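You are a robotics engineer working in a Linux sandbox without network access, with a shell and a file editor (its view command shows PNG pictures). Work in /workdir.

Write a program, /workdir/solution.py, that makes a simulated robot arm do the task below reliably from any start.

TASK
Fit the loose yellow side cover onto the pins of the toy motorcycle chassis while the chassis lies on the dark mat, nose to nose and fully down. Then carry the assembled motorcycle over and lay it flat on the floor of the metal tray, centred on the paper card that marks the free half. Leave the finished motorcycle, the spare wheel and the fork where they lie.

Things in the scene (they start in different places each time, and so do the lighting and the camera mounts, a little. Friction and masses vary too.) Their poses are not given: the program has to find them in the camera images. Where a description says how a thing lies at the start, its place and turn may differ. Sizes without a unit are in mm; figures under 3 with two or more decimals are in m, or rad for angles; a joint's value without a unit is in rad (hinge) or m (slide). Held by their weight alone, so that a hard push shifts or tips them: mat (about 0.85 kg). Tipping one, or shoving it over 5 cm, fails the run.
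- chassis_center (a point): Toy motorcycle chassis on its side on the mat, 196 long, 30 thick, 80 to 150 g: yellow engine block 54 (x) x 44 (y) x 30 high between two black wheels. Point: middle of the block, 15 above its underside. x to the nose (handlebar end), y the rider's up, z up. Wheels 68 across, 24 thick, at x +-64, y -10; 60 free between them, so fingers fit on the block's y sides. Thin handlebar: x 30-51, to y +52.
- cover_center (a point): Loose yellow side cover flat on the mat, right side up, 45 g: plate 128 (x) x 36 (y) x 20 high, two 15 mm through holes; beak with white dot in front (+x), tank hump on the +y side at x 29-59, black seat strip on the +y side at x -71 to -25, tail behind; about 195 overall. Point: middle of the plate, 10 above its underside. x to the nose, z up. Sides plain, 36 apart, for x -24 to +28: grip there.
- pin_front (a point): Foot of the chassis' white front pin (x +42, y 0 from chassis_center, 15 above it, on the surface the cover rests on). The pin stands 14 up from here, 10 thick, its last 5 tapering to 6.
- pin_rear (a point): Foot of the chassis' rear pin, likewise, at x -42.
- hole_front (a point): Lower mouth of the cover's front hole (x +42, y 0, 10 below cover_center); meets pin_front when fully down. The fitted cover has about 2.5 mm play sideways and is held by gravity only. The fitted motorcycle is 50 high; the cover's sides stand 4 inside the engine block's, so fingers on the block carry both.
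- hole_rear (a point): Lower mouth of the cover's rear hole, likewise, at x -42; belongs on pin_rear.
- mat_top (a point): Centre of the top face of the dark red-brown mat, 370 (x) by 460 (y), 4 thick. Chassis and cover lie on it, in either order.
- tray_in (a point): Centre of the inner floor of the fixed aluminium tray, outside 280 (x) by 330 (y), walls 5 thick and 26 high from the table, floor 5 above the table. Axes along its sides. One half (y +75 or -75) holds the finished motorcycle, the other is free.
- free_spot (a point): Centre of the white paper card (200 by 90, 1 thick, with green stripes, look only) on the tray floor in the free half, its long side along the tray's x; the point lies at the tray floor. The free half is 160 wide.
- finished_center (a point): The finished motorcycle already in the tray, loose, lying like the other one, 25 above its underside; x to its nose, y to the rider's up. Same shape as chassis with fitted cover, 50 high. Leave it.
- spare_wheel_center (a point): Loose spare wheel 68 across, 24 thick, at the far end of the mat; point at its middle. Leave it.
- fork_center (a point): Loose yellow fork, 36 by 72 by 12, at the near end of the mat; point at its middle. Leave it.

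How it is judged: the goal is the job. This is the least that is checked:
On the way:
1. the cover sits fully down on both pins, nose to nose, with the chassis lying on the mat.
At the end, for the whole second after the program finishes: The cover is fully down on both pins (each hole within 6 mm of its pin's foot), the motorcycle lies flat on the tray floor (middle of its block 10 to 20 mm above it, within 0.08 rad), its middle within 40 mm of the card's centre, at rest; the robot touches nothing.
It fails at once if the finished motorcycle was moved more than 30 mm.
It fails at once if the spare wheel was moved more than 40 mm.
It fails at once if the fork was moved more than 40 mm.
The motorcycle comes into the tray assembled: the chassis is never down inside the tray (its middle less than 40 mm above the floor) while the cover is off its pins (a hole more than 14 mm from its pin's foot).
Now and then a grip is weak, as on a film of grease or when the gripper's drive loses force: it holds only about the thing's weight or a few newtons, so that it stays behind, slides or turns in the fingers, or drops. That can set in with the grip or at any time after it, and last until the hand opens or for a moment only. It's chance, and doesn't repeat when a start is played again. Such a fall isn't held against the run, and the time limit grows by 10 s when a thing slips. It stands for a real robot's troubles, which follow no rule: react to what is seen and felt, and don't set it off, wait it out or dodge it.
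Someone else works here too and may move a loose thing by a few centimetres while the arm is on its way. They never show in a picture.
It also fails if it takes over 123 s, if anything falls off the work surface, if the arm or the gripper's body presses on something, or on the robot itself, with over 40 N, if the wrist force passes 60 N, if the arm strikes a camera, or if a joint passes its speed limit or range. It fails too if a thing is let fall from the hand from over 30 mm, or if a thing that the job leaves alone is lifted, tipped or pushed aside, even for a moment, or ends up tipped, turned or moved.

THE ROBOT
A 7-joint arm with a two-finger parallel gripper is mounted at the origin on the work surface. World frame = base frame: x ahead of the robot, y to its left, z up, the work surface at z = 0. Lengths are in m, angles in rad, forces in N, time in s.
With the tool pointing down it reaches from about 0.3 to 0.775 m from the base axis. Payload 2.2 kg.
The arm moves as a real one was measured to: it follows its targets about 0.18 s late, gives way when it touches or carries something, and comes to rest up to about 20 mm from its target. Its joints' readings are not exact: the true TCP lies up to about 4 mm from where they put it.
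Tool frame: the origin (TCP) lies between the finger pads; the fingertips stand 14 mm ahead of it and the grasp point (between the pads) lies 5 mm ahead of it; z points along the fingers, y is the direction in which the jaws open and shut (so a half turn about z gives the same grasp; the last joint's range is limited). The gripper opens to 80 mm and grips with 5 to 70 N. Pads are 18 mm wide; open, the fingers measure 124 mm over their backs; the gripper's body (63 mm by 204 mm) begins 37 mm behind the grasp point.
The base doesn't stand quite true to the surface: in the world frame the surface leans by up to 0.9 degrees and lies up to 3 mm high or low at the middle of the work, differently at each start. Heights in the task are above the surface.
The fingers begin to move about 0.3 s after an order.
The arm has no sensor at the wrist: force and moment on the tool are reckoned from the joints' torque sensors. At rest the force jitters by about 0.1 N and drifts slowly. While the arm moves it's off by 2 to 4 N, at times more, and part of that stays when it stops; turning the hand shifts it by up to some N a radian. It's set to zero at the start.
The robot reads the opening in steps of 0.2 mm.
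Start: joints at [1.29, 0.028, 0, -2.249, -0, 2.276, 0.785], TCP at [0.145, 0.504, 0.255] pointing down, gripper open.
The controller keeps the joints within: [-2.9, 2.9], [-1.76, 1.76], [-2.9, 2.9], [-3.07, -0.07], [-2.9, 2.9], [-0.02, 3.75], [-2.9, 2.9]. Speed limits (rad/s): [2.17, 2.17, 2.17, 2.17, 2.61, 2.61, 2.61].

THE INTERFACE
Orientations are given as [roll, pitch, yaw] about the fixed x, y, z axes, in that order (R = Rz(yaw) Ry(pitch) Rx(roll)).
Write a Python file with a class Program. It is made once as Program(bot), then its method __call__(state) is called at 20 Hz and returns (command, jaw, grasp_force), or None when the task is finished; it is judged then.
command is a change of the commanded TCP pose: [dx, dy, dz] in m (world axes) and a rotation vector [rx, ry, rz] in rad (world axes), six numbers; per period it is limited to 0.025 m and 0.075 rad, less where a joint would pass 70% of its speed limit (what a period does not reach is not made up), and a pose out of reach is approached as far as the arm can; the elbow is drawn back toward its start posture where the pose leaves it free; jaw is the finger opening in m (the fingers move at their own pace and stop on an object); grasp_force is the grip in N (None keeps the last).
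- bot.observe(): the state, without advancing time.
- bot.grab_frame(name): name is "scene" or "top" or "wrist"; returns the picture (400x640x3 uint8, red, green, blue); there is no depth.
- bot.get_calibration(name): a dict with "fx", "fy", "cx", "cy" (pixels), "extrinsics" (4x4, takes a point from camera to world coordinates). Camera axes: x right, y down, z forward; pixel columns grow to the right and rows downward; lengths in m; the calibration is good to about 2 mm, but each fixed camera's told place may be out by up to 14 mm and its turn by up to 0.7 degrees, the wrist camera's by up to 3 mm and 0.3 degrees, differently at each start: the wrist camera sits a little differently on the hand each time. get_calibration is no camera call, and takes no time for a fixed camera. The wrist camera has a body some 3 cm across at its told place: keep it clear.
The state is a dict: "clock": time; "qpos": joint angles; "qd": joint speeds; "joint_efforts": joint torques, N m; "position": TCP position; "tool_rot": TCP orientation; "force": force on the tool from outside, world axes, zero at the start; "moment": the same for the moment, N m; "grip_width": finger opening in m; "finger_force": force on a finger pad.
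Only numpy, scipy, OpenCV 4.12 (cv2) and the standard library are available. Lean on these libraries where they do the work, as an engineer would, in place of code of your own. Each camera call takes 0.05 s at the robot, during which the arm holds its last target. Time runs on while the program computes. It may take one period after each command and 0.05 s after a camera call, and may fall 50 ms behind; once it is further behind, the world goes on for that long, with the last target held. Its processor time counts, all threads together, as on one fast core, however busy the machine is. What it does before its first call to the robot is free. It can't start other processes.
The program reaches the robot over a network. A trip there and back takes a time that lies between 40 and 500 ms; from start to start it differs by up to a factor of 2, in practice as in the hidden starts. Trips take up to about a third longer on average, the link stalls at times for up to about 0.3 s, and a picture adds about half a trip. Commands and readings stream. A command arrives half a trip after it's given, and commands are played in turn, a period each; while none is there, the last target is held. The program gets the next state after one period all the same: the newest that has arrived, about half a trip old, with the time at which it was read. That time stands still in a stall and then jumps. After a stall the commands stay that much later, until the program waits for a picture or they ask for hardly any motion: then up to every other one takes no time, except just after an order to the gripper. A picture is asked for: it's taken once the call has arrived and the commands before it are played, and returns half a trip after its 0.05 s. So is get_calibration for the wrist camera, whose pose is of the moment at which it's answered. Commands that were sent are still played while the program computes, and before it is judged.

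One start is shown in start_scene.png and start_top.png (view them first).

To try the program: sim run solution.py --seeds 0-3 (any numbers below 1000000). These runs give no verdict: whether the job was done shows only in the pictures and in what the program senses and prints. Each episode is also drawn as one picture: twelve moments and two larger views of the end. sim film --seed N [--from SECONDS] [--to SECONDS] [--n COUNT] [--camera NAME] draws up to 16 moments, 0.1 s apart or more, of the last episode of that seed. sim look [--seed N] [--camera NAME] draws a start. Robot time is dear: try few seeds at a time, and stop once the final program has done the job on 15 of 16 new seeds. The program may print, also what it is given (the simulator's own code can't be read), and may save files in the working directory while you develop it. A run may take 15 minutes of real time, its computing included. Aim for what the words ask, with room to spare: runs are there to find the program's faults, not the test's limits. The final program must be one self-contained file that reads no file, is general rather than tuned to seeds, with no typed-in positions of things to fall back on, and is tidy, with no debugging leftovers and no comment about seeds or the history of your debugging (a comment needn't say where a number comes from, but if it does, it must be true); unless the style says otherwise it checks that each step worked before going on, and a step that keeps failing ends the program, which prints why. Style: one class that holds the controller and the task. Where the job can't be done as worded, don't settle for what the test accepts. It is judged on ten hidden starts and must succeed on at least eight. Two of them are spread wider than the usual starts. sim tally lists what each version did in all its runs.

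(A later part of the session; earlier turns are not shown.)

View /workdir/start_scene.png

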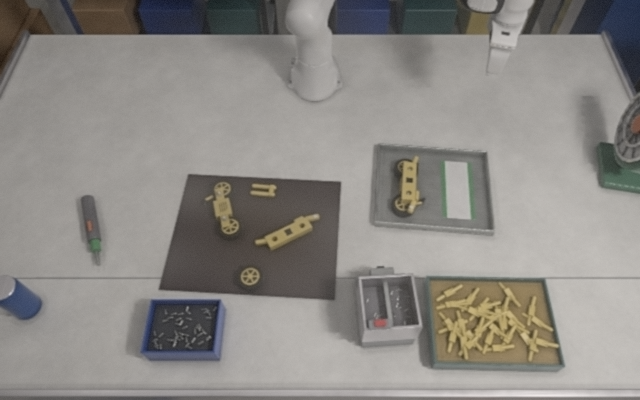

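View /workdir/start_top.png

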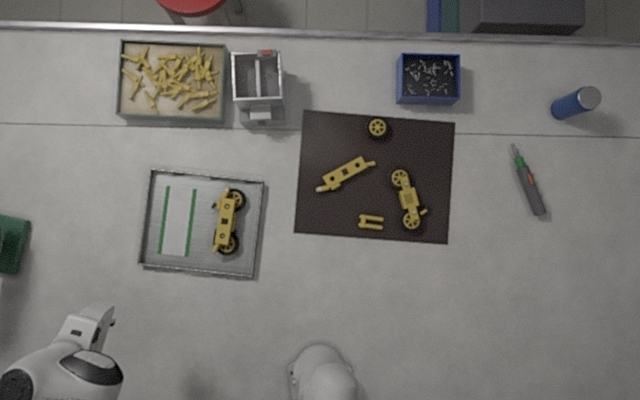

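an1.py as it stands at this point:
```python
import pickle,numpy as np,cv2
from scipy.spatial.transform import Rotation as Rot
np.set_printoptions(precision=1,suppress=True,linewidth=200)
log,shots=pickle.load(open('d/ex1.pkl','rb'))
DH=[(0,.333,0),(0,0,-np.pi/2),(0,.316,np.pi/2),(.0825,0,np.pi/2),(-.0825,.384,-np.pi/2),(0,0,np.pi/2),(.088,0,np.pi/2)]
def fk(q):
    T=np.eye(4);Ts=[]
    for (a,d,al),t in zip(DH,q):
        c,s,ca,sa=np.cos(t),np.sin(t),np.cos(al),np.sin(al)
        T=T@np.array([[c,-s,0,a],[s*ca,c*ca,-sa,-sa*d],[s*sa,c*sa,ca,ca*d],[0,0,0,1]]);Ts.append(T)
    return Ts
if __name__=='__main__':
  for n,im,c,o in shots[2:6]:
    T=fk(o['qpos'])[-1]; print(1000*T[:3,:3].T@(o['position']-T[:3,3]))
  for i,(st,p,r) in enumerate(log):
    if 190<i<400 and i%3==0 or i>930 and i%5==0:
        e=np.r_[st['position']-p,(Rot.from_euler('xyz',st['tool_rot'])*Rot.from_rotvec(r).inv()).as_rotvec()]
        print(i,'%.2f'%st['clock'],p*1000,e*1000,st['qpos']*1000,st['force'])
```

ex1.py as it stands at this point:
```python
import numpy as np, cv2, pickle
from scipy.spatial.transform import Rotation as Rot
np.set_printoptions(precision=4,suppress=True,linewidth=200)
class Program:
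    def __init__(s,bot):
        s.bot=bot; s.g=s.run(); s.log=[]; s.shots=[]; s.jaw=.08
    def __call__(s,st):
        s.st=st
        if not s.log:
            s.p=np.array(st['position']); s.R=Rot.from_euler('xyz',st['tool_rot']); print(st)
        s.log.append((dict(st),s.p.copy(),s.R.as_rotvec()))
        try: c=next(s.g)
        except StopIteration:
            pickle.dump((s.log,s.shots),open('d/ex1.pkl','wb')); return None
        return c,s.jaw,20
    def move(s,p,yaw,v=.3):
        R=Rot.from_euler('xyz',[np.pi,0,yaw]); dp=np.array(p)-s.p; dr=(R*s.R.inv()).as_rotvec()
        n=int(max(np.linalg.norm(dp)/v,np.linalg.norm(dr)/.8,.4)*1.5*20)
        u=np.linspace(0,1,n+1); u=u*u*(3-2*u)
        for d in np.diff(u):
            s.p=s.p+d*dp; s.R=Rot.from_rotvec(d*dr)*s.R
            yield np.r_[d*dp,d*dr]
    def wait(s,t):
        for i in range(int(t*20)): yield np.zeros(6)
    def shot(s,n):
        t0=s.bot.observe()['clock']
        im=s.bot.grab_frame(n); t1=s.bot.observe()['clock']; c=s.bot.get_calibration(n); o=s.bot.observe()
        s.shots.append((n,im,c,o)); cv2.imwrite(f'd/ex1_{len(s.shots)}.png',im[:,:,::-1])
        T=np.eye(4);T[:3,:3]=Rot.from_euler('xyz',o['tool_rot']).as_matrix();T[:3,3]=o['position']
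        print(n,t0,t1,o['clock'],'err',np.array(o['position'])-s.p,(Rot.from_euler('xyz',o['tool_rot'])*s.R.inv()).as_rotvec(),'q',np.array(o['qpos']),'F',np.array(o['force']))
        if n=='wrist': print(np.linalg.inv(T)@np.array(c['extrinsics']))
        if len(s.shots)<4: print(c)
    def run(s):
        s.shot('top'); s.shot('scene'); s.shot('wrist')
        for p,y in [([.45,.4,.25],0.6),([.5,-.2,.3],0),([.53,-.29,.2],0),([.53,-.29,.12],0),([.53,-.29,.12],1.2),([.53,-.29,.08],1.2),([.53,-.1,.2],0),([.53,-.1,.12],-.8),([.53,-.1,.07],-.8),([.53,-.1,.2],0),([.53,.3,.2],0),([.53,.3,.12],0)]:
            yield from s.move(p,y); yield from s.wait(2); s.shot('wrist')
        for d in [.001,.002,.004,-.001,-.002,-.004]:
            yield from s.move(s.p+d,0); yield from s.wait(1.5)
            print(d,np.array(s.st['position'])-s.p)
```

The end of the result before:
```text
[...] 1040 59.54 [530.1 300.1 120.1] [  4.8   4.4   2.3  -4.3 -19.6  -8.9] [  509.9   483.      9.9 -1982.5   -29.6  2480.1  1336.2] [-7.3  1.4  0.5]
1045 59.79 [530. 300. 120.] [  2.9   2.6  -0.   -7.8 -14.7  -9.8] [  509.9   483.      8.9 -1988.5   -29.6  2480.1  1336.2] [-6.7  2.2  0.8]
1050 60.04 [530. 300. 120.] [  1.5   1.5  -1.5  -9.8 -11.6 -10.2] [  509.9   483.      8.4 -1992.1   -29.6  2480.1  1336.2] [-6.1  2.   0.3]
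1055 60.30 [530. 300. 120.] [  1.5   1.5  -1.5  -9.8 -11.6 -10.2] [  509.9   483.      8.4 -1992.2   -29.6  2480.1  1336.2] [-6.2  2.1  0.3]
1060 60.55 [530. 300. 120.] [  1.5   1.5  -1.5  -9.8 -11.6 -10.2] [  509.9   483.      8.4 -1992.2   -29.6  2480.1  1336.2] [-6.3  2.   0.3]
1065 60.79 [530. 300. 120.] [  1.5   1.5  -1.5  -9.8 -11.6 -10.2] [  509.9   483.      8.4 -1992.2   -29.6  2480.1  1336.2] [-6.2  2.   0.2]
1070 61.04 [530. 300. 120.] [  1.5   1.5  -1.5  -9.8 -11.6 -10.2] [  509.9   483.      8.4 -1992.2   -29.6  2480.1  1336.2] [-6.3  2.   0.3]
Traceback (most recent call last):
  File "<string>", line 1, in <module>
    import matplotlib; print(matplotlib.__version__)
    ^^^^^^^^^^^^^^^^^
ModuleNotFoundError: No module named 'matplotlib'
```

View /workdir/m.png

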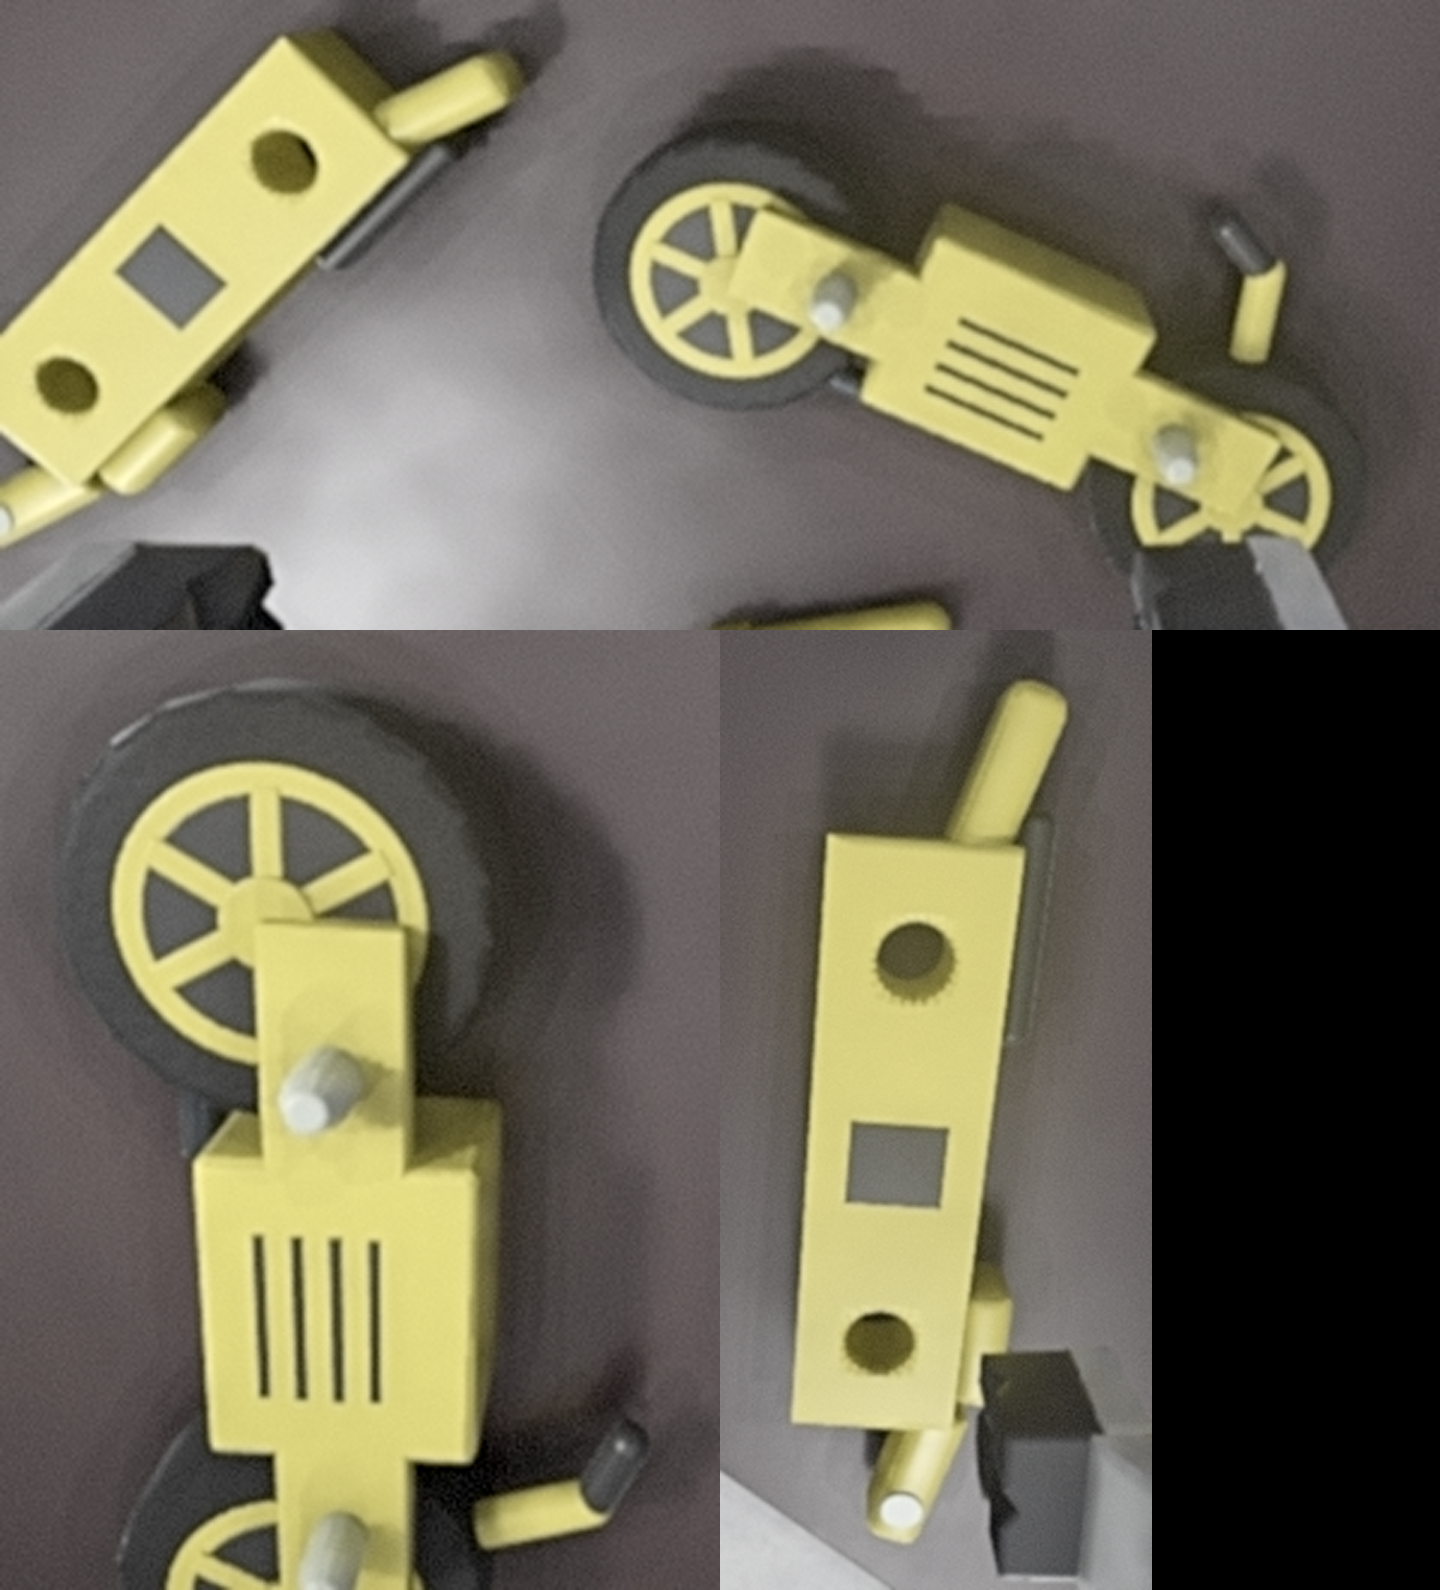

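```bash
cd /workdir; cat > an2.py <<'E'
import pickle,numpy as np,cv2
log,shots=pickle.load(open('d/ex1.pkl','rb'))
def back(k,uv,z):
    n,im,c,o=shots[k-1];E=np.array(c['extrinsics']);d=E[:3,:3]@[(uv[0]-c['cx'])/c['fx'],(uv[1]-c['cy'])/c['fy'],1];return E[:3,3]+d*(z-E[2,3])/d[2]
def rect(k,p,yaw,z,S=6):
    n,im,c,o=shots[k-1];E=np.linalg.inv(c['extrinsics'])
    X,Y=np.meshgrid(np.arange(-110*S,110*S)/S,np.arange(60*S,-50*S,-1)/S)
    P=np.stack([p[0]+(X*np.cos(yaw)-Y*np.sin(yaw))/1e3,p[1]+(X*np.sin(yaw)+Y*np.cos(yaw))/1e3,z+0*X],-1)@E[:3,:3].T+E[:3,3]
    o=cv2.remap(im,(P[...,0]/P[...,2]*c['fx']+c['cx']).astype('f4'),(P[...,1]/P[...,2]*c['fy']+c['cy']).astype('f4'),cv2.INTER_CUBIC)[:,:,::-1].copy()
    for x in range(-100,101,10):
        for y in range(-40,60,10): cv2.circle(o,((x+110)*S,(60-y)*S),2 if x*y else 3,(0,0,255),-1)
    return o
out=[]
a=back(6,(827/3,120+314/3),.048);b=back(6,(1181/3,120+467/3),.048);print(a,b,np.linalg.norm(a-b))
p=(a+b)/2;yaw=np.arctan2(*(b-a)[1::-1]);print(p,yaw)
out+= [rect(6,p,yaw,.034),rect(8,p,yaw,.034)]
a=back(11,(270+(916-720)/2.4,(962-630)/2.4),.024);b=back(11,(270+(880-720)/2.4,(1343-630)/2.4),.024);print(a,b,np.linalg.norm(a-b))
p=(a+b)/2;yaw=np.arctan2(*(b-a)[1::-1]);print(p,yaw)
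out+= [rect(11,p,yaw,.024)]
cv2.imwrite('m.png',np.vstack(out))
E
python3 an2.py
```

View /workdir/m.png

```text
[ 0.50075342 -0.27804819  0.048     ] [ 0.46394686 -0.35407842  0.048     ] 0.08447081431337544
[ 0.48235014 -0.3160633   0.048     ] -2.0216467671047695
[ 0.52663353 -0.15007067  0.024     ] [ 0.47121573 -0.08698918  0.024     ] 0.08396670574352011
[ 0.49892463 -0.11852993  0.024     ] 2.291611526945809
```

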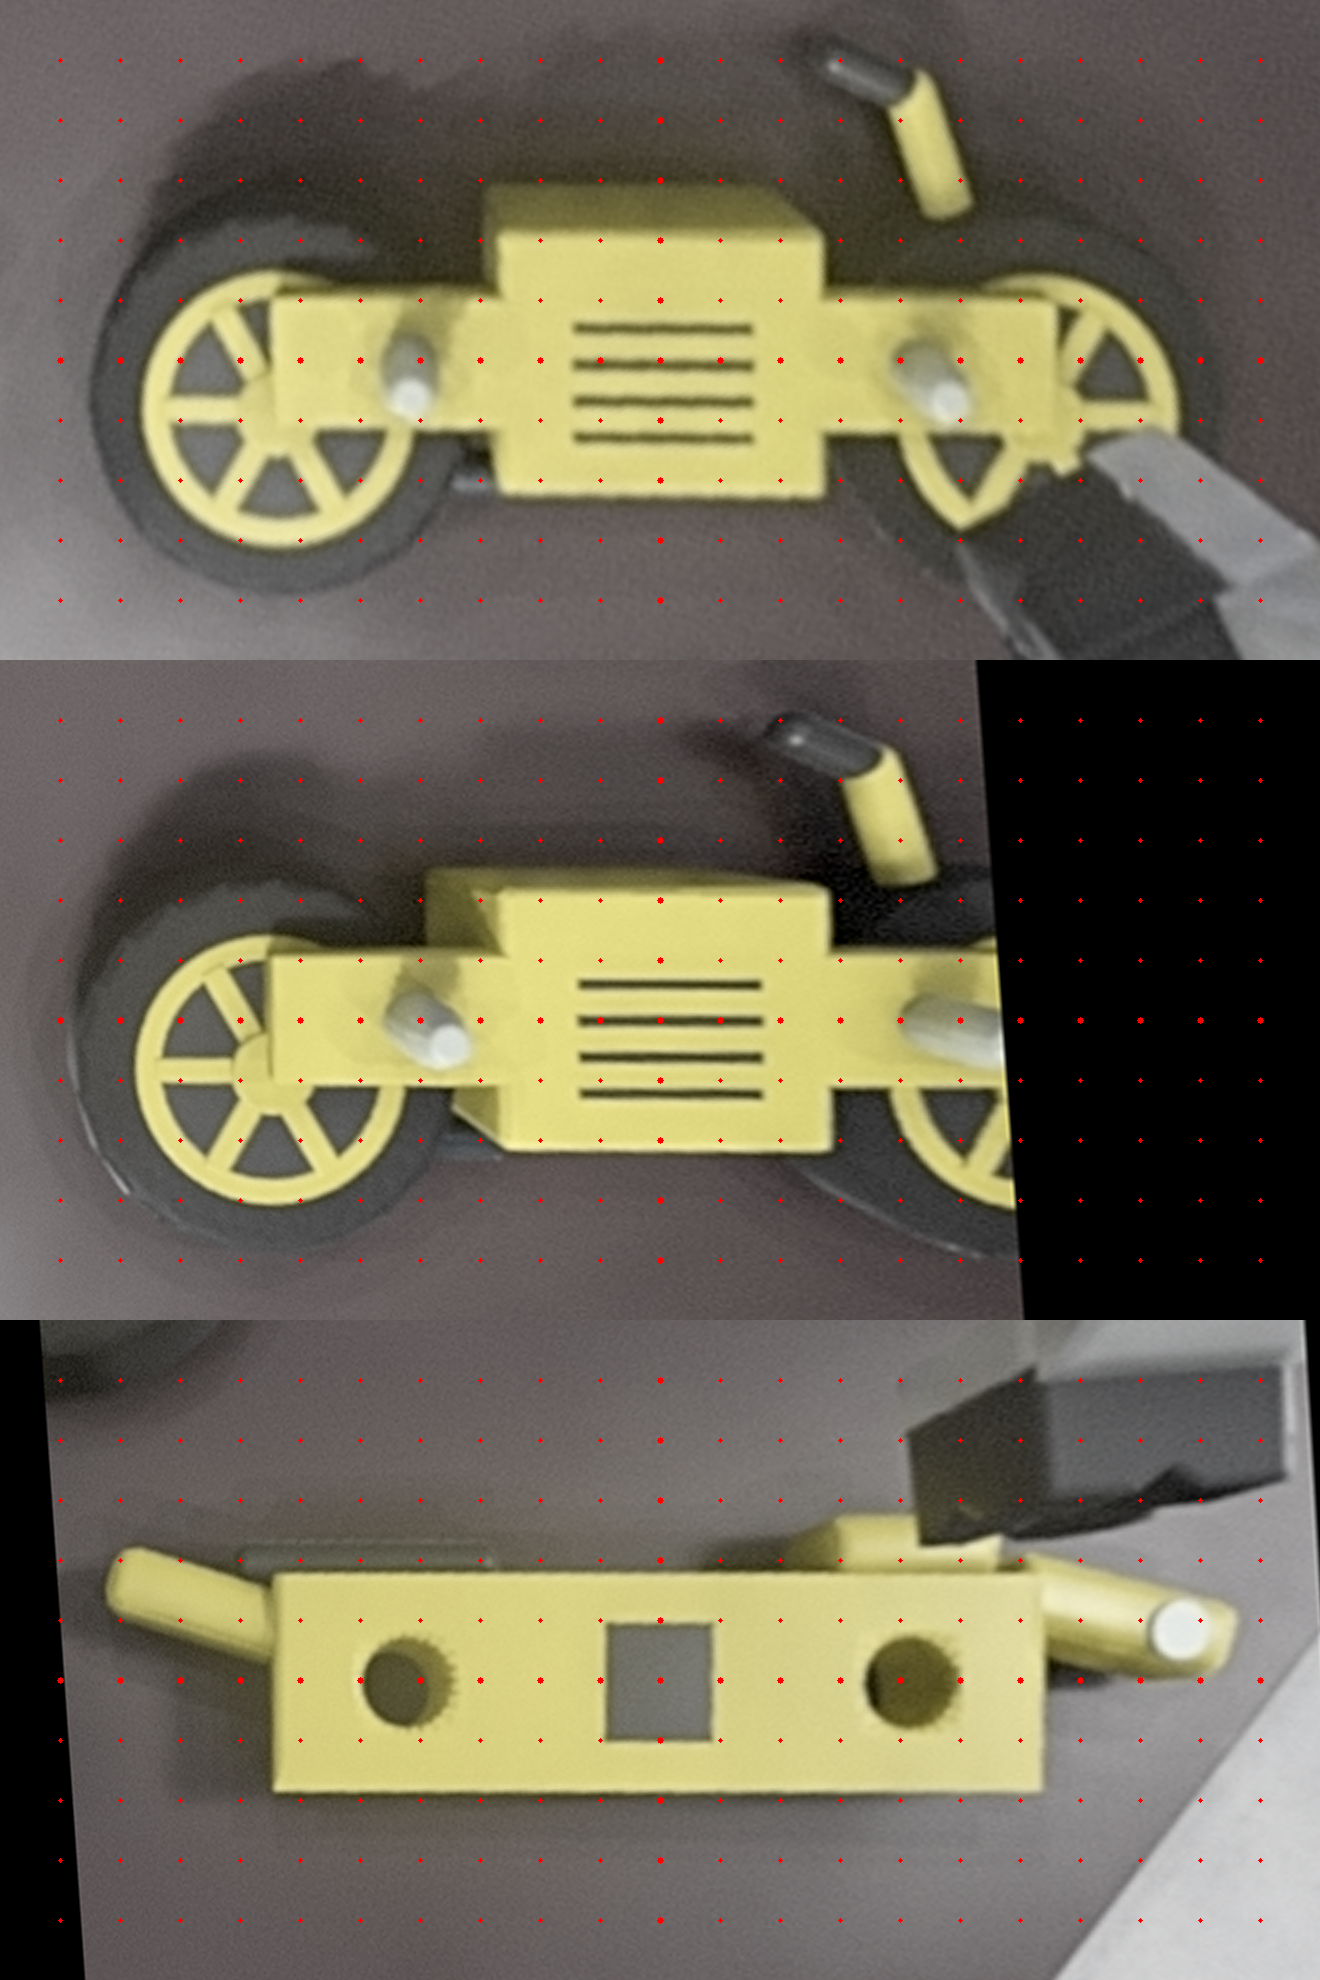

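```bash
cd /workdir; cat > an3.py <<'E'
from an1 import *
def jac(q):
    Ts=fk(q);p=Ts[-1][:3,3]+.2056*Ts[-1][:3,2]
    return np.array([np.r_[np.cross(T[:3,2],p-T[:3,3]),T[:3,2]] for T in Ts]).T
for i in range(20,len(log)-1):
    st,p,r=log[i]
    if log[i+1][0]['clock']-st['clock']>.4:
        e=np.r_[st['position']-p,(Rot.from_euler('xyz',st['tool_rot'])*Rot.from_rotvec(r).inv()).as_rotvec()]
        print(i,np.linalg.pinv(jac(st['qpos']))@e*1000,e*1000)
E
python3 an3.py
cat > ex2.py <<'E'
from ex1 import *
from an1 import fk
E
python3 - <<'E'
s=open('/workdir/ex1.py').read()
s=s[:s.index('    def run(s):')].replace('ex1','ex2')+'''
    def err(s):
        return np.r_[s.st['position']-s.p,(Rot.from_euler('xyz',s.st['tool_rot'])*s.R.inv()).as_rotvec()]
    def dither(s,scale,half,T):
        J=jac(s.st['qpos']); d=J@(np.array([.006,.008,.006,.012,.015,-.015,.015])*scale)
        n=int(T*20/half); cur=np.zeros(6); es=[]
        for k in range(n):
            new=d*(-1)**k*min(1,(n-1-k)/3)
            for h in range(half):
                es.append(s.err())
                yield new-cur
                cur=new
        print('  pp',np.ptp(np.array(es)[-12:-4],axis=0)*1000,'d',d*1000)
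    def run(s):
        np.set_printoptions(precision=1)
        yield from s.move([.45,.3,.25],.6,.4)
        yield from s.move([.53,-.2,.15],0,.4); yield from s.wait(1)
        for scale,half in [(1,2),(1,3),(.6,2),(1.4,2),(1,1)]:
          for p,y in [([.5,-.25,.1],.5),([.51,-.24,.09],.5),([.53,-.2,.15],0)]:
            yield from s.move(p,y); yield from s.wait(.7); e0=s.err()
            yield from s.dither(scale,half,1.3); yield from s.wait(.6); e=s.err()
            print(scale,half,e0*1000,e*1000,np.linalg.pinv(jac(s.st['qpos']))@e*1000,s.st['force'])
DH=[(0,.333,0),(0,0,-np.pi/2),(0,.316,np.pi/2),(.0825,0,np.pi/2),(-.0825,.384,-np.pi/2),(0,0,np.pi/2),(.088,0,np.pi/2)]
def fk(q):
    T=np.eye(4);Ts=[]
    for (a,d,al),t in zip(DH,q):
        c,s,ca,sa=np.cos(t),np.sin(t),np.cos(al),np.sin(al)
        T=T@np.array([[c,-s,0,a],[s*ca,c*ca,-sa,-sa*d],[s*sa,c*sa,ca,ca*d],[0,0,0,1]]);Ts.append(T)
    return Ts
def jac(q):
    Ts=fk(q);p=Ts[-1][:3,3]+.2056*Ts[-1][:3,2]
    return np.array([np.r_[np.cross(T[:3,2],p-T[:3,3]),T[:3,2]] for T in Ts]).T
'''
open('/workdir/ex2.py','w').write(s)
E
sim run ex2.py --seeds 2
```

```text
72 [ -1.6 -10.5   3.5 -31.2   5.8  38.4 -19.3] [-3.  -1.1 -4.2 15.7 -9.8 16.3]
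172 [  2.5 -20.7   3.4 -37.3 -23.2  37.4  30.6] [ -4.2   2.5  -2.8 -20.1 -14.3 -11. ]
225 [  2.4  -0.4   2.  -18.6   6.7  18.4   9.7] [ -2.    4.3  -6.    4.1  -2.5 -10.7]
277 [ -0.3   4.7   4.1 -10.9   7.2   9.    1.7] [-2.5  4.3 -6.2  8.   3.1 -4.4]
361 [  6.4   3.5  -4.4 -11.2  -2.5  10.   18.1] [ -2.8   3.   -5.6  -0.1   5.5 -13.2]
413 [  6.1  -7.2  -3.8 -18.2  -0.1  -1.1  16.1] [ -5.7   4.6  -2.4   3.7  11.8 -12.8]
497 [ -2.2  22.3   4.1   9.4   8.3  25.7 -20.7] [  6.4   0.3  -6.    2.1 -13.5  16.4]
566 [  3.7  -3.5  -1.8  -3.5 -13.6  -6.8  -5.7] [-2.2  0.9  0.  -6.   8.3 19. ]
618 [  3.8  -4.2  -1.6 -16.6  -9.3   5.   -5.1] [-6.2  2.  -2.8 -3.2  8.3 15.7]
687 [  3.9   4.5   0.  -17.4   0.1  37.9  22.7] [ -0.1   2.4  -6.   -1.8 -15.9 -18.7]
767 [  3.3 -11.5  -3.4 -31.5 -16.3  36.    1.6] [ -3.1  -2.6  -3.3  -2.8 -20.2  11.4]
819 [  8.6   5.8  -7.4  -8.7 -13.3   7.   11.6] [ -3.3  -2.   -6.3 -13.3   0.9   1.2]
seed 2: ran (56.41 s)
  peaks (forces smoothed over 0.04 s; joint_speed as a share of its limit): {'wrist_N': 1.5, 'joint_speed': 0.37}
  printed:
    {'clock': 0.0, 'qpos': array([ 1.2899,  0.0324,  0.0001, -2.2493, -0.    ,  2.2766,  0.7854]), 'qd': array([ 0.0014,  0.0006,  0.0014, -0.0017,  0.0009,  0.0007,  0.0004]), 'joint_efforts': array([ -0.0112, -30.2181,   0.0171,  21.3537,   0.4723,   2.4281,   0.0247]), 'position': array([0.1453, 0.5039, 0.2521]), 'tool_rot': array([-3.1416,  0.0051,  1.29  ]), 'force': array([0., 0., 0.]), 'moment': array([ 0.0009,  0.0047, -0.0026]), 'finger_force': 0.0, 'grip_width': 0.08058499999999999}
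      pp [0.4 1.9 0.1 3.8 2.  6.1] d [  4.3   6.6  -1.6  14.    5.1 -15.6]
    1 2 [ -0.2   3.6  -0.9   7.4   4.1 -22.9] [ 0.8  1.8 -1.4  4.4 -4.2  3.3] [-3.4  2.5  6.1 -1.2  7.4  5.6 -7.5] [-2.6 -2.4  0.4]
      pp [0.7 3.5 0.4 6.6 2.1 2.7] d [  4.1   6.5  -1.6  14.    5.7 -16.1]
    1 2 [-5.6  4.   0.8 13.   0.6 11.4] [-3.8  3.3 -0.1  1.8 -4.3  6.2] [ -2.3 -10.8   4.4 -20.4   3.3  12.7  -7.6] [-1.7 -3.4 -1.5]
      pp [0.5 1.1 0.1 1.1 1.2 3.9] d [  3.6   6.9  -1.3  14.1   6.3 -15.1]
    1 2 [ -0.2   1.2  -5.   -8.  -14.9  23.4] [-1.8  2.1 -5.5 -2.6 -6.9  5.5] [  0.8   3.4   1.9 -15.5   0.1  26.2  -3.3] [-0.8 -2.6 -1.4]
      pp [0.8 2.7 0.2 3.4 2.5 5.3] d [  4.2   6.3  -1.5  14.1   5.4 -16.3]
    1 3 [ -0.6   3.   -0.8   9.1   3.7 -26. ] [ 0.4  1.8 -0.9  2.1 -2.9 -5.7] [ 0.8  0.7  2.  -2.6  4.5  5.   4.5] [-1.6 -1.1 -0.7]
      pp [0.7 2.6 1.  3.5 4.  4.8] d [  4.    6.3  -1.5  13.8   5.8 -16.5]
    1 3 [-6.6  3.   0.8  5.9  4.2 14.5] [-4.5  3.3 -0.5  1.7 -2.4  3.1] [ -1.6 -10.6   3.1 -21.2   2.7  12.   -4.3] [-2.1 -1.5 -1.6]
      pp [0.7 2.6 0.1 2.3 1.2 6. ] d [  3.6   6.9  -1.3  14.1   6.3 -15.2]
    1 3 [ -0.5   0.5  -5.  -11.8 -13.4  25.4] [-1.8  2.4 -5.6 -1.7 -6.8  3.6] [  0.9   3.3   2.1 -15.5   1.1  25.9  -1.8] [-2.5 -2.2  2. ]
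      pp [0.2 0.8 0.1 1.4 1.7 3.3] d [ 2.5  3.8 -0.9  8.4  3.3 -9.8]
    0.6 2 [ -0.6   3.   -0.3   8.8   3.7 -26.5] [  0.4   2.3   0.1   5.5  -1.4 -12.8] [ 0.6 -1.2  2.7 -1.5  8.6 -0.7  8.5] [-2.4 -3.9  0.4]
      pp [0.2 0.7 0.2 1.5 1.4 0.8] d [ 2.4  3.8 -0.9  8.3  3.5 -9.9]
    0.6 2 [-6.   3.5  0.7  8.   3.2  7.9] [-5.   3.1  0.5  3.8 -0.9  9. ] [ -4.6 -13.2   5.2 -21.2   3.7   7.2 -11.9] [-1.2 -3.8  1. ]
      pp [0.2 0.5 0.1 0.7 0.6 2.2] d [ 2.2  4.1 -0.8  8.4  3.8 -9.1]
    0.6 2 [ -0.4   0.6  -4.9 -11.8 -13.5  26.5] [-1.4  1.3 -5.5 -7.2 -9.1 12.3] [  1.4   3.7   0.7 -15.9  -5.4  30.8  -6. ] [-2.3 -2.6 -0.8]
      pp [0.5 2.4 0.3 4.3 3.  7.3] d [  5.8   8.8  -2.   19.7   7.6 -22.8]
    1.4 2 [ -0.8   2.7  -0.8   9.    3.8 -26.8] [ 0.4  1.  -1.1 -0.3 -6.  -0.9] [-0.4  1.2  2.  -4.   3.  10.7 -0.3] [ 0.2 -0.5  1. ]
      pp [0.7 1.7 0.6 3.6 3.  4.5] d [  5.6   8.8  -2.1  19.2   8.1 -23.1]
    1.4 2 [-7.   3.   0.9  5.2  4.5 19.5] [-3.4  3.1 -0.6  0.3 -6.3  1.4] [ -1.2  -8.9   3.2 -20.2   3.4  16.9  -2.6] [-1.4 -1.3 -1.1]
      pp [0.6 1.7 0.3 2.7 1.4 3.6] d [  5.1   9.7  -1.8  19.7   8.8 -21.3]
    1.4 2 [ -0.5   0.5  -5.  -11.8 -13.4  25.7] [-2.   0.5 -4.7 -5.1 -5.8  3.8] [  0.9   2.5  -0.8 -14.1  -3.6  23.9  -0.8] [-1.6 -3.1  0. ]
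      pp [0.3 0.4 0.2 1.6 1.7 3.8] d [  4.2   6.3  -1.4  14.1   5.4 -16.3]
    1 1 [ -1.    2.3  -0.7   8.8   4.1 -28.3] [  0.4   2.2  -0.3   4.3  -1.8 -10.7] [ 0.8 -0.5  2.4 -1.9  7.2  1.1  7.6] [ 0.6 -2.4 -0.7]
      pp [0.2 0.2 0.1 0.7 1.2 0.9] d [  4.    6.3  -1.5  13.8   5.8 -16.5]
    1 1 [-6.1  3.5  0.7  7.3  3.6 10. ] [-4.9  3.3  0.5  4.6 -1.2  7.7] [ -4.9 -13.2   5.6 -21.2   4.9   7.1 -11.6] [-0.1 -0.5 -0.1]
      pp [0.2 0.3 0.1 1.1 1.2 2.9] d [  3.6   6.9  -1.3  14.1   6.3 -15.2]
    1 1 [ -0.4   0.5  -4.9 -11.8 -13.5  25.9] [-1.5  1.7 -5.5 -6.4 -8.3 10.4] [  1.8   3.6   0.8 -15.9  -4.5  29.6  -4.3] [-2.8 -2.5 -1. ]
seed 2 drawn, picture: /workdir/pics/film_2_2.png
1 run
```

```bash
cd /workdir; cat > an4.py <<'E'
from an1 import *
np.set_printoptions(precision=2)
def jac(q,L=.2056):
    Ts=fk(q);p=Ts[-1][:3,3]+L*Ts[-1][:3,2]
    return np.array([np.r_[np.cross(T[:3,2],p-T[:3,3]),T[:3,2]] for T in Ts]).T
Kq=np.diag([40,30,50,25,35,25,10]);
rows=[]
for f in ['ex1','ex2']:
  log,_=pickle.load(open(f'd/{f}.pkl','rb'))
  for i in range(20,len(log)-3):
    st,p,r=log[i]
    if np.abs(log[i-10][1]-p).max()<1e-7 and np.abs(log[i-5][1]-p).max()<1e-7 and np.abs(log[i-7][1]-p).max()<1e-7 and np.abs(log[i-10][2]-r).max()<1e-7 and np.abs(log[i+2][1]-p).max()<1e-7:
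        e=np.r_[st['position']-p,(Rot.from_euler('xyz',st['tool_rot'])*Rot.from_rotvec(r).inv()).as_rotvec()]
        dq=-np.linalg.pinv(jac(st['qpos']))@e
        v=(log[i+2][0]['qpos']-log[i-2][0]['qpos'])/.2
        rows.append((st['qpos'],dq,v))
for L in [0,.1,.2056]:
 for kx,kr in [(400,15),(750,15),(1500,15),(750,40)]:
  out=[]
  for j in range(7):
    A=[];b=[]
    for q,dq,v in rows:
        J=jac(q,L);tau=(J.T@np.diag([kx]*3+[kr]*3)@J+Kq)@dq
        if .0015<abs(v[j])<.03: A.append([np.sign(v[j]),v[j],1]);b.append(tau[j])
    x=np.linalg.lstsq(np.array(A),np.array(b),rcond=None)[0]; out.append((x[0],x[2],np.std(np.array(A)@x-b)/abs(x[0]),len(b)))
  print(L,kx,kr,*np.array(out).T,sep=' ')
E
python3 an4.py
```

```text
0 400 15 [ 0.15  0.75 -0.06  0.62  0.36  0.37  0.35] [-0.4  -0.44 -0.33  0.9  -0.02 -0.43 -0.04] [2.53 0.56 5.08 0.3  0.93 0.59 0.43] [452. 147. 581. 135. 326. 362. 488.]
0 750 15 [ 0.22  1.29 -0.07  0.97  0.37  0.3   0.35] [-0.67 -0.99 -0.57  1.46  0.02 -0.34 -0.04] [2.63 0.5  5.3  0.36 0.91 0.75 0.43] [452. 147. 581. 135. 326. 362. 488.]
0 1500 15 [ 0.37  2.44 -0.1   1.71  0.41  0.16  0.35] [-1.23 -2.17 -1.09  2.68  0.08 -0.16 -0.04] [2.77 0.48 6.92 0.43 0.9  1.71 0.43] [452. 147. 581. 135. 326. 362. 488.]
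0 750 40 [ 0.27  1.16 -0.15  0.87  0.52  0.48  0.73] [-0.73 -0.83 -0.6   1.36 -0.03 -0.47 -0.06] [2.37 0.58 4.04 0.38 1.07 0.69 0.45] [452. 147. 581. 135. 326. 362. 488.]
0.1 400 15 [ 0.14  0.72 -0.05  0.69  0.34  0.37  0.35] [-0.39 -0.59 -0.34  0.97 -0.04 -0.3  -0.04] [2.06 0.52 6.66 0.29 0.94 0.55 0.43] [452. 147. 581. 135. 326. 362. 488.]
0.1 750 15 [ 0.19  1.24 -0.06  1.09  0.34  0.3   0.35] [-0.63 -1.27 -0.6   1.59 -0.04 -0.1  -0.04] [2.18 0.48 7.51 0.29 0.94 0.72 0.43] [452. 147. 581. 135. 326. 362. 488.]
0.1 1500 15 [ 0.31  2.34 -0.07  1.95  0.34  0.14  0.35] [-1.16 -2.74 -1.15  2.93 -0.02  0.32 -0.04] [ 2.43  0.47 10.21  0.31  0.92  2.08  0.43] [452. 147. 581. 135. 326. 362. 488.]
0.1 750 40 [ 0.24  1.11 -0.14  0.99  0.49  0.47  0.73] [-0.7  -1.12 -0.63  1.48 -0.08 -0.23 -0.06] [1.97 0.56 4.56 0.41 1.11 0.67 0.45] [452. 147. 581. 135. 326. 362. 488.]
0.2056 400 15 [ 0.12  0.65 -0.04  0.72  0.35  0.43  0.35] [-0.37 -0.7  -0.36  1.   -0.07 -0.21 -0.04] [ 1.82  0.56 10.42  0.42  0.94  0.6   0.43] [452. 147. 581. 135. 326. 362. 488.]
0.2056 750 15 [ 0.16  1.1  -0.04  1.16  0.36  0.4   0.35] [-0.6  -1.47 -0.63  1.66 -0.09  0.07 -0.04] [ 2.39  0.54 15.72  0.43  0.94  0.87  0.43] [452. 147. 581. 135. 326. 362. 488.]
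0.2056 1500 15 [ 0.25  2.07 -0.03  2.08  0.38  0.36  0.35] [-1.09 -3.13 -1.2   3.06 -0.13  0.66 -0.04] [ 3.28  0.54 32.8   0.45  0.94  1.75  0.43] [452. 147. 581. 135. 326. 362. 488.]
0.2056 750 40 [ 0.21  0.97 -0.12  1.06  0.51  0.58  0.73] [-0.66 -1.31 -0.65  1.55 -0.14 -0.07 -0.06] [2.   0.65 6.28 0.65 1.11 0.76 0.45] [452. 147. 581. 135. 326. 362. 488.]
```

```bash
cd /workdir; cat > an5.py <<'E'
from an1 import *
import itertools
np.set_printoptions(precision=2)
def jac(q,L=.2056):
    Ts=fk(q);p=Ts[-1][:3,3]+L*Ts[-1][:3,2]
    return np.array([np.r_[np.cross(T[:3,2],p-T[:3,3]),T[:3,2]] for T in Ts]).T
Kq=np.diag([40,30,50,25,35,25,10]);f=np.array([.8,1.1,.8,1.,.45,.45,.38])
for q in ([-.45,.47,0,-2.03,0,2.5,.26],[-.2,.25,0,-2.5,0,2.75,.26],[-.4,.7,0,-1.6,0,2.3,.26]):
  J0=jac(q,0);K=J0.T@np.diag([500]*3+[15]*3)@J0+Kq;J=jac(q)
  res=[]
  for s in itertools.product([1,-1],repeat=5):
    t=f*np.r_[1,1,s];dq=np.linalg.solve(K,t);d=J@dq;dq2=np.linalg.pinv(J)@d
    res.append((np.abs(K@dq2/t-1).max()+np.abs(dq2).max()*10,s,d*1e3,dq2*1e3,K@dq2/t))
  for r in sorted(res,key=lambda r:r[0])[:5]: print(*r[1:])
  print()
E
python3 an5.py
```

```text
(1, -1, -1, -1, -1) [-2.59  2.77 -2.94  3.41 11.17 17.61] [  0.18   1.18   2.38  -4.46  -4.78  -5.9  -11.48] [0.99 1.   1.01 1.   1.01 1.   1.  ]
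(1, -1, 1, -1, 1) [ -1.29   5.47  -2.94  11.     7.5  -15.62] [ 3.47  1.18  2.86 -4.46  8.93 -5.9  14.49] [1.01 1.   0.99 1.   1.01 1.   1.  ]
(1, -1, 1, 1, 1) [  1.65   4.05  -3.6    2.48 -10.13 -15.62] [ 3.47  4.22  2.86 -7.24  8.93 19.51 14.49] [1.01 1.   0.99 1.   1.01 1.   1.  ]
(1, -1, -1, 1, -1) [ 0.35  1.35 -3.6  -5.11 -6.47 17.61] [  0.18   4.22   2.38  -7.24  -4.78  19.51 -11.48] [0.99 1.   1.01 1.   1.01 1.   1.  ]
(1, 1, 1, 1, 1) [  9.6    0.21  -2.52  -0.62 -16.55 -15.62] [ 3.47 20.3   2.86 22.15  8.93 13.33 14.49] [1.01 1.   0.99 1.   1.01 1.   1.  ]

(1, -1, -1, -1, -1) [-3.39  2.51 -3.32  1.6  12.14 17.87] [  0.56   3.79   2.93  -3.59  -4.11  -4.83 -10.66] [0.94 1.   1.07 1.   1.06 1.   0.99]
(1, -1, 1, -1, 1) [ -2.85   5.14  -3.32   7.14  11.01 -15.28] [ 4.76  3.79  4.41 -3.59  9.75 -4.83 15.31] [0.97 1.   1.03 1.   0.98 1.   1.01]
(1, 1, 1, -1, 1) [  5.52   3.45  -2.55   5.98   5.27 -15.28] [ 4.76 17.32  4.41 20.67  9.75 -9.69 15.31] [0.97 1.   1.03 1.   0.98 1.   1.01]
(1, -1, 1, 1, 1) [  0.1    4.55  -3.88   3.39  -7.51 -15.28] [ 4.76  8.34  4.41 -5.78  9.75 20.81 15.31] [0.97 1.   1.03 1.   0.98 1.   1.01]
(1, 1, 1, 1, 1) [  8.47   2.85  -3.11   2.22 -13.26 -15.28] [ 4.76 21.87  4.41 18.48  9.75 15.94 15.31] [0.97 1.   1.03 1.   0.98 1.   1.01]

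(1, -1, 1, -1, 1) [ -1.48   5.42  -2.69  12.04   7.47 -15.52] [ 2.65 -0.44  2.62 -5.68  8.72 -6.32 14.36] [1.03 1.   0.96 1.   1.05 1.   0.99]
(1, -1, -1, -1, -1) [-2.73  2.48 -2.69  2.62 11.45 17.49] [  0.21  -0.44   2.28  -5.68  -4.72  -6.32 -12.4 ] [1.05 1.   0.92 1.   0.91 1.   1.02]
(1, -1, 1, 1, 1) [  1.64   4.1   -3.36   4.33 -10.78 -15.52] [ 2.65  1.6   2.62 -9.13  8.72 18.97 14.36] [1.03 1.   0.96 1.   1.05 1.   0.99]
(1, -1, -1, 1, -1) [ 0.39  1.16 -3.36 -5.1  -6.79 17.49] [  0.21   1.6    2.28  -9.13  -4.72  18.97 -12.4 ] [1.05 1.   0.92 1.   0.91 1.   1.02]
(1, 1, 1, 1, 1) [  9.8    0.65  -2.11   0.78 -19.17 -15.52] [ 2.65 21.39  2.62 27.44  8.72 11.3  14.36] [1.03 1.   0.96 1.   1.05 1.   0.99]
```

```bash
cd /workdir; cat > ex3.py <<'E'
import numpy as np, pickle
from collections import deque
from scipy.spatial.transform import Rotation as Rot
np.set_printoptions(precision=1,suppress=True,linewidth=200)
D=np.array([-.0035,.0044,-.003,.0066,.0115,-.0156])
class Program:
    def __init__(s,bot):
        s.bot=bot; s.g=s.run(); s.k=0; s.bias=np.zeros(6); s.amp=0; s.scale=1; s.wave=[1,1,-1,-1]; s.hist=deque(maxlen=60); s.errs=deque(maxlen=4); s.log=[]; s.still=0; s.on=1
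    def __call__(s,st):
        s.st=st
        if s.k==0:
            s.p=np.array(st['position']); s.R=Rot.from_euler('xyz',st['tool_rot']); s.cp=s.p.copy(); s.cR=s.R
            t=st['clock']; s.bot.get_calibration('wrist');t=s.bot.observe()['clock']; s.bot.get_calibration('wrist'); s.rtt=s.bot.observe()['clock']-t; print('rtt',s.rtt); s.n=int((s.rtt+.3)*20)
        s.k+=1
        try: next(s.g)
        except StopIteration: return None
        s.still+=1
        s.hist.append(s.bias.copy()); s.errs.append(s.err())
        if s.still>s.n+4: s.bias+=.2*(s.hist[-s.n-2]-np.mean(s.errs,0)-s.bias)
        s.amp+=np.clip(s.on-s.amp,-.2,.35)
        A=Rot.from_euler('z',np.arctan2(s.p[1],s.p[0])); d=s.bias+s.amp*s.scale*s.wave[s.k%len(s.wave)]*A.apply(D.reshape(2,3)).ravel()
        p=s.p+d[:3]; R=Rot.from_rotvec(d[3:])*s.R
        c=np.r_[p-s.cp,(R*s.cR.inv()).as_rotvec()]; s.cp,s.cR=p,R
        return c,.08,20
    def err(s):
        return np.r_[s.st['position']-s.p,(Rot.from_euler('xyz',s.st['tool_rot'])*s.R.inv()).as_rotvec()]
    def move(s,p,yaw,v=.3):
        R=Rot.from_euler('xyz',[np.pi,0,yaw]); dp=np.array(p)-s.p; dr=(R*s.R.inv()).as_rotvec()
        n=int(max(np.linalg.norm(dp)/v,np.linalg.norm(dr)/.8,.3)*1.5*20)
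        u=np.linspace(0,1,n+1); u=u*u*(3-2*u)
        for d in np.diff(u):
            s.p=s.p+d*dp; s.R=Rot.from_rotvec(d*dr)*s.R; s.still=0
            yield
    def run(s):
        yield from s.move([.45,.3,.25],.6,.4)
        yield from s.move([.53,-.2,.15],0,.4)
        for s.scale,s.wave in [(1.3,[1,1,-1,-1]),(1.9,[1,1,-1,-1]),(2.6,[1,0,-1,0])]:
          print('----',s.scale,s.wave)
          for p,y in [([.5,-.25,.12],.8),([.5,-.25,.095],.8),([.53,-.2,.15],0)]:
            s.on=1
            slow=p[2]<.1
            g=s.move(p,y,.025 if slow else .3); es=[]
            for _ in g: es.append(s.err()); yield
            if slow: print('descent',np.min(es,0)*1e3,np.max(es,0)*1e3)
            for j in range(5):
                es=[];fs=[]
                for i in range(12): es.append(s.err());fs.append(s.st['force']); yield
                print(j,np.mean(es[-4:],0)*1e3,'pp',np.ptp(es[-4:],axis=0)*1e3,'F',np.mean(fs[-4:],0),np.ptp(fs[-4:],axis=0))
            s.on=0
            for i in range(20): yield
            print('  off',s.err()*1e3,'bias',s.bias*1e3)
E
sim run ex3.py --seeds 3
```

```text
seed 3: ran (54.26 s)
  peaks (forces smoothed over 0.04 s; joint_speed as a share of its limit): {'wrist_N': 1.86, 'joint_speed': 0.41}
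  printed:
    rtt 0.225
    ---- 1.3 [1, 1, -1, -1]
    0 [-19.5  22.2  -3.5  11.4  12.  -58.2] pp [ 0.4  0.9  0.5  3.7  1.6 15.9] F [ 1.4 -1.  -2.3] [0.9 1.  1.4]
    1 [-17.9  19.9  -3.8   7.1   7.5 -33.5] pp [ 3.5  5.4  3.5  5.7  8.5 12.2] F [ 1.2  0.1 -2.1] [1.2 2.  1.7]
    2 [-6.   4.5  0.2 -1.9 -5.2 -6.9] pp [1.8 1.5 0.8 2.6 1.4 6. ] F [ 0.2 -0.   0.6] [0.5 1.6 0.9]
    3 [-0.8  1.  -0.8 -0.1  0.3  5.2] pp [1.  1.8 1.2 2.2 2.  0.9] F [-0.7 -1.2 -0.9] [0.3 1.4 1.2]
    4 [ 0.8 -0.7 -0.5  1.3  2.8  8. ] pp [0.5 1.  0.6 1.6 1.2 1.3] F [ 0.4 -2.  -1. ] [0.2 0.9 1.5]
      off [ 1.6 -0.7 -1.4  5.4  2.8  4.3] bias [ 20.7 -22.5   5.7 -11.1  -9.5  28.8]
    descent [ 0.1 -1.5 -1.3 -0.9  0.1 -3.2] [ 2.2  0.5 15.   7.2  7.2  5.7]
    0 [ 0.2 -0.1  2.2 -1.3  3.4 -3.5] pp [0.3 0.8 0.4 2.  2.5 1.1] F [-0.5 -1.3 -1.4] [0.2 1.  0.3]
    1 [ 0.7 -0.   0.2 -2.   1.6 -4.1] pp [0.3 1.3 0.8 1.7 2.3 1.2] F [-0.8 -1.4 -2.6] [0.5 0.5 0.7]
    2 [ 0.9 -0.4 -1.  -1.9 -0.4 -3.3] pp [0.3 0.8 0.4 0.7 1.  0.8] F [-0.1 -1.4 -3.2] [0.6 0.9 0.6]
    3 [ 0.7 -0.4 -1.2 -0.7 -0.7 -1.2] pp [0.4 0.8 0.3 0.6 0.8 0.7] F [-0.6 -1.2 -3.1] [0.6 0.6 0.7]
    4 [ 0.5 -0.2 -0.9  0.6 -0.4  0.5] pp [0.3 0.7 0.4 0.8 0.9 0.7] F [-0.7 -0.7 -3.9] [0.5 0.9 0.3]
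      off [ 0.3 -0.1 -0.5  1.3 -0.6  1. ] bias [ 18.1 -21.5   8.   -9.2  -9.7  34.7]
    0 [ -0.3  -1.1  -2.4 -13.3 -19.5  57.3] pp [ 0.7  0.8  0.5  2.2  4.3 14.7] F [-0.7 -4.  -1.6] [0.3 1.4 1.8]
    1 [ -0.4  -0.5  -1.  -10.  -13.7  33. ] pp [0.7 1.1 0.6 2.4 4.5 8.7] F [-1.2 -2.8 -1.9] [1.  0.8 0.5]
    2 [-0.6  0.4  0.1 -4.  -3.6  5.4] pp [0.7 1.1 0.6 1.9 3.3 3.2] F [-0.  -2.2 -1.5] [0.2 1.2 1.1]
    3 [-0.   0.5  1.4  0.2  0.7 -4.1] pp [0.4 0.9 0.4 1.6 1.9 0.8] F [ 1.2 -3.1 -1.3] [0.9 1.1 0.2]
    4 [ 0.2  0.2  1.7  1.5  2.2 -3.7] pp [0.3 0.9 0.4 1.3 0.9 1.4] F [ 1.5 -2.7 -1.8] [0.6 1.1 0.4]
      off [ 0.2  0.2  1.   2.6  1.  -2. ] bias [ 18.9 -21.8   5.7   1.5   4.1   1.7]
    ---- 1.9 [1, 1, -1, -1]
    0 [  -3.8    3.     0.6   41.    71.3 -177.5] pp [ 1.2  1.7  1.2  2.1  3.  16. ] F [ 1.  -1.6 -0.8] [0.5 2.  1. ]
    1 [  -1.1    1.9    0.2   43.3   66.6 -143. ] pp [ 2.4  2.4  1.   5.7 13.8 33.4] F [-0.1 -1.4 -1.2] [0.6 2.4 0.8]
    2 [  2.8  -1.2  -0.5  30.2  32.4 -60.8] pp [ 1.1  1.9  1.1  4.6  8.3 12.7] F [ 2.  -0.9 -1.5] [1.2 1.7 2.1]
    3 [  2.3  -1.6  -3.2  20.5  13.5 -22.5] pp [0.8 1.7 1.1 4.3 6.3 6.8] F [ 0.8 -1.  -1.8] [1.9 1.7 2.1]
    4 [  1.4  -1.1  -2.7  12.9   4.2 -11.8] pp [0.5 1.4 1.7 4.  4.5 4.8] F [-0.8 -0.2 -1.5] [0.7 2.3 1.7]
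      off [ 0.6  0.1 -0.1  6.3  0.2 -6. ] bias [  15.   -20.9   10.6  -98.1 -103.3  232.3]
    descent [-5.1 -1.1  0.  -4.2 -1.9 -6. ] [ 0.7  2.9 17.6  6.3  3.2  2.7]
    0 [-5.5  2.6  5.7 -3.8 -0.8  1. ] pp [0.5 1.4 0.8 2.6 2.9 3.7] F [-0.1 -2.8 -2.5] [0.8 1.2 0.9]
    1 [-4.9  2.4  4.  -4.6 -0.9  0.9] pp [0.9 1.5 1.  2.7 3.5 3.1] F [-0.7 -3.8 -2.9] [1.2 0.4 0.9]
    2 [-2.7  1.4  2.2 -3.3 -1.1  1.7] pp [0.9 1.6 1.  2.4 2.9 3.5] F [ 0.4 -2.2 -2.6] [0.3 0.2 1.3]
    3 [-0.5  0.4  0.3 -1.5 -0.2  1.5] pp [1.  1.7 1.  2.9 3.1 3.5] F [ 0.3 -1.1 -2.4] [1.3 1.5 1.6]
    4 [ 1.1 -0.6 -0.9 -0.6  0.1  0.9] pp [0.8 1.4 0.6 2.6 2.7 3.2] F [ 1.2 -0.5 -0.6] [1.1 0.4 1.1]
      off [ 1.7 -0.7 -2.   0.4  1.4  0.2] bias [  19.8  -23.3    7.3  -89.8 -102.7  227.6]
    0 [   5.3   -2.5   -2.9  -32.3 -104.9  185.3] pp [ 1.4  1.6  1.5  2.5  3.1 17.1] F [-0.3 -3.3 -1.5] [1.  3.2 2.1]
    1 [  2.   -1.2  -3.1 -28.4 -98.6 147.5] pp [ 3.3  3.1  1.8 10.2 19.2 37.9] F [ 0.5 -3.1 -2. ] [1.  2.7 3.2]
    2 [ -2.5   1.4  -1.  -22.8 -46.5  66.4] pp [ 1.5  1.9  1.3  4.5 10.2 16.2] F [-0.2 -1.7 -3.2] [1.  2.1 1.4]
    3 [ -2.1   0.5   3.5 -22.9 -17.9  26.2] pp [1.3 1.6 0.9 3.8 8.5 8.5] F [ 1.  -1.6 -3.7] [0.6 1.4 1.9]
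    4 [ -1.5   0.6   3.6 -16.7  -5.4  12. ] pp [0.7 1.5 1.7 3.9 5.  5.4] F [-0.  -2.4 -3.1] [1.6 1.6 1.9]
      off [-1.  -0.3  0.5 -7.8 -0.7  6. ] bias [ 22.9 -23.8   4.9  -2.   51.3 -15.1]
    ---- 2.6 [1, 0, -1, 0]
    0 [  0.4   0.7   0.1  48.6  46.1 -95.1] pp [ 1.   1.4  1.1  2.7  3.  16. ] F [-0.2 -3.2 -2. ] [1.5 1.3 2. ]
    1 [  2.7  -0.4  -0.5  47.2  41.  -66.5] pp [ 3.   3.1  1.4 13.7 15.2 25.1] F [ 0.  -1.9 -2.4] [0.9 1.7 1.5]
    2 [  5.   -2.2  -3.2  16.4  11.3 -10.7] pp [1.  1.6 1.2 6.9 7.  8.7] F [ 1.1 -0.1 -0.4] [0.6 1.3 2.1]
    3 [ 2.6 -1.7 -3.4  2.9 -0.2  4.4] pp [0.8 1.2 1.5 4.5 3.9 3.9] F [-0.3 -2.3 -0.9] [1.  2.  2.1]
    4 [-0.3 -0.  -0.6 -1.6 -3.4  2.9] pp [0.7 1.4 1.2 3.5 2.6 3. ] F [-1.  -2.8 -1.7] [1.2 2.4 2.2]
      off [-1.5  0.5  1.  -3.5 -3.1  2.5] bias [ 16.6 -21.2   9.8 -59.7   6.9  56.6]
    descent [-4.7 -0.   1.1 -4.  -3.1 -4.7] [-1.4  3.2 18.   4.   6.6  3.4]
    0 [-4.7  2.6  5.1  0.5  3.4 -2.8] pp [0.6 1.3 0.6 3.5 3.4 4.2] F [-1.2 -1.6 -1.7] [0.9 0.8 0.9]
    1 [-3.7  2.   3.7 -1.2  2.  -2.2] pp [0.8 1.2 0.7 3.2 2.9 4.4] F [-1.2 -1.1 -1.4] [0.2 1.9 1.4]
    2 [-1.9  1.1  1.7 -1.4  0.2 -0.2] pp [0.8 1.5 0.8 3.1 2.7 4.1] F [-1.5 -1.2 -2.4] [1.  1.4 1.8]
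    3 [-0.2  0.1  0.1 -0.5 -0.3 -0.2] pp [0.7 1.5 0.8 3.  2.5 4.1] F [-0.5 -0.4 -3.2] [0.6 1.9 0.7]
    4 [ 1.1 -0.6 -1.  -0.   0.2  0.4] pp [0.6 1.4 0.6 2.9 2.3 3.8] F [-0.3 -1.4 -3. ] [1.2 0.9 1.3]
      off [ 1.7 -0.9 -1.6  0.2  0.7  0.2] bias [ 19.4 -23.1   7.1 -57.8   3.6  58.6]
    0 [  4.6  -1.4  -3.4 -43.2 -51.   93.6] pp [ 1.2  1.4  1.2  3.2  4.3 17. ] F [ 0.9 -2.9 -2.6] [1.2 2.2 1.6]
    1 [  2.   -1.1  -2.8 -43.8 -42.5  67. ] pp [ 3.3  1.8  1.4 10.2 15.3 22.6] F [ 1.3 -4.  -1. ] [0.9 2.1 1.4]
    2 [ -2.5   0.5  -0.9 -15.4  -8.4  11.1] pp [1.5 1.5 1.9 6.4 6.2 8.9] F [ 0.2 -3.8 -2.3] [1.2 1.8 2.4]
    3 [-0.8  0.7  2.8 -1.4 -0.6 -4.5] pp [0.7 1.5 1.1 3.2 3.  5.3] F [ 0.2 -2.8 -2.5] [1.1 1.3 1.7]
    4 [-0.3  0.5  2.8  2.8  2.5 -3.4] pp [0.7 1.4 0.8 2.4 2.5 4.5] F [-0.1 -2.5 -2.9] [1.2 1.5 1.4]
      off [-0.3  0.5  0.7  4.   2.1 -2.8] bias [ 20.4 -23.5   5.8  -6.8  49.4 -12.1]
seed 3 drawn, picture: /workdir/pics/film_3_3.png
1 run
```

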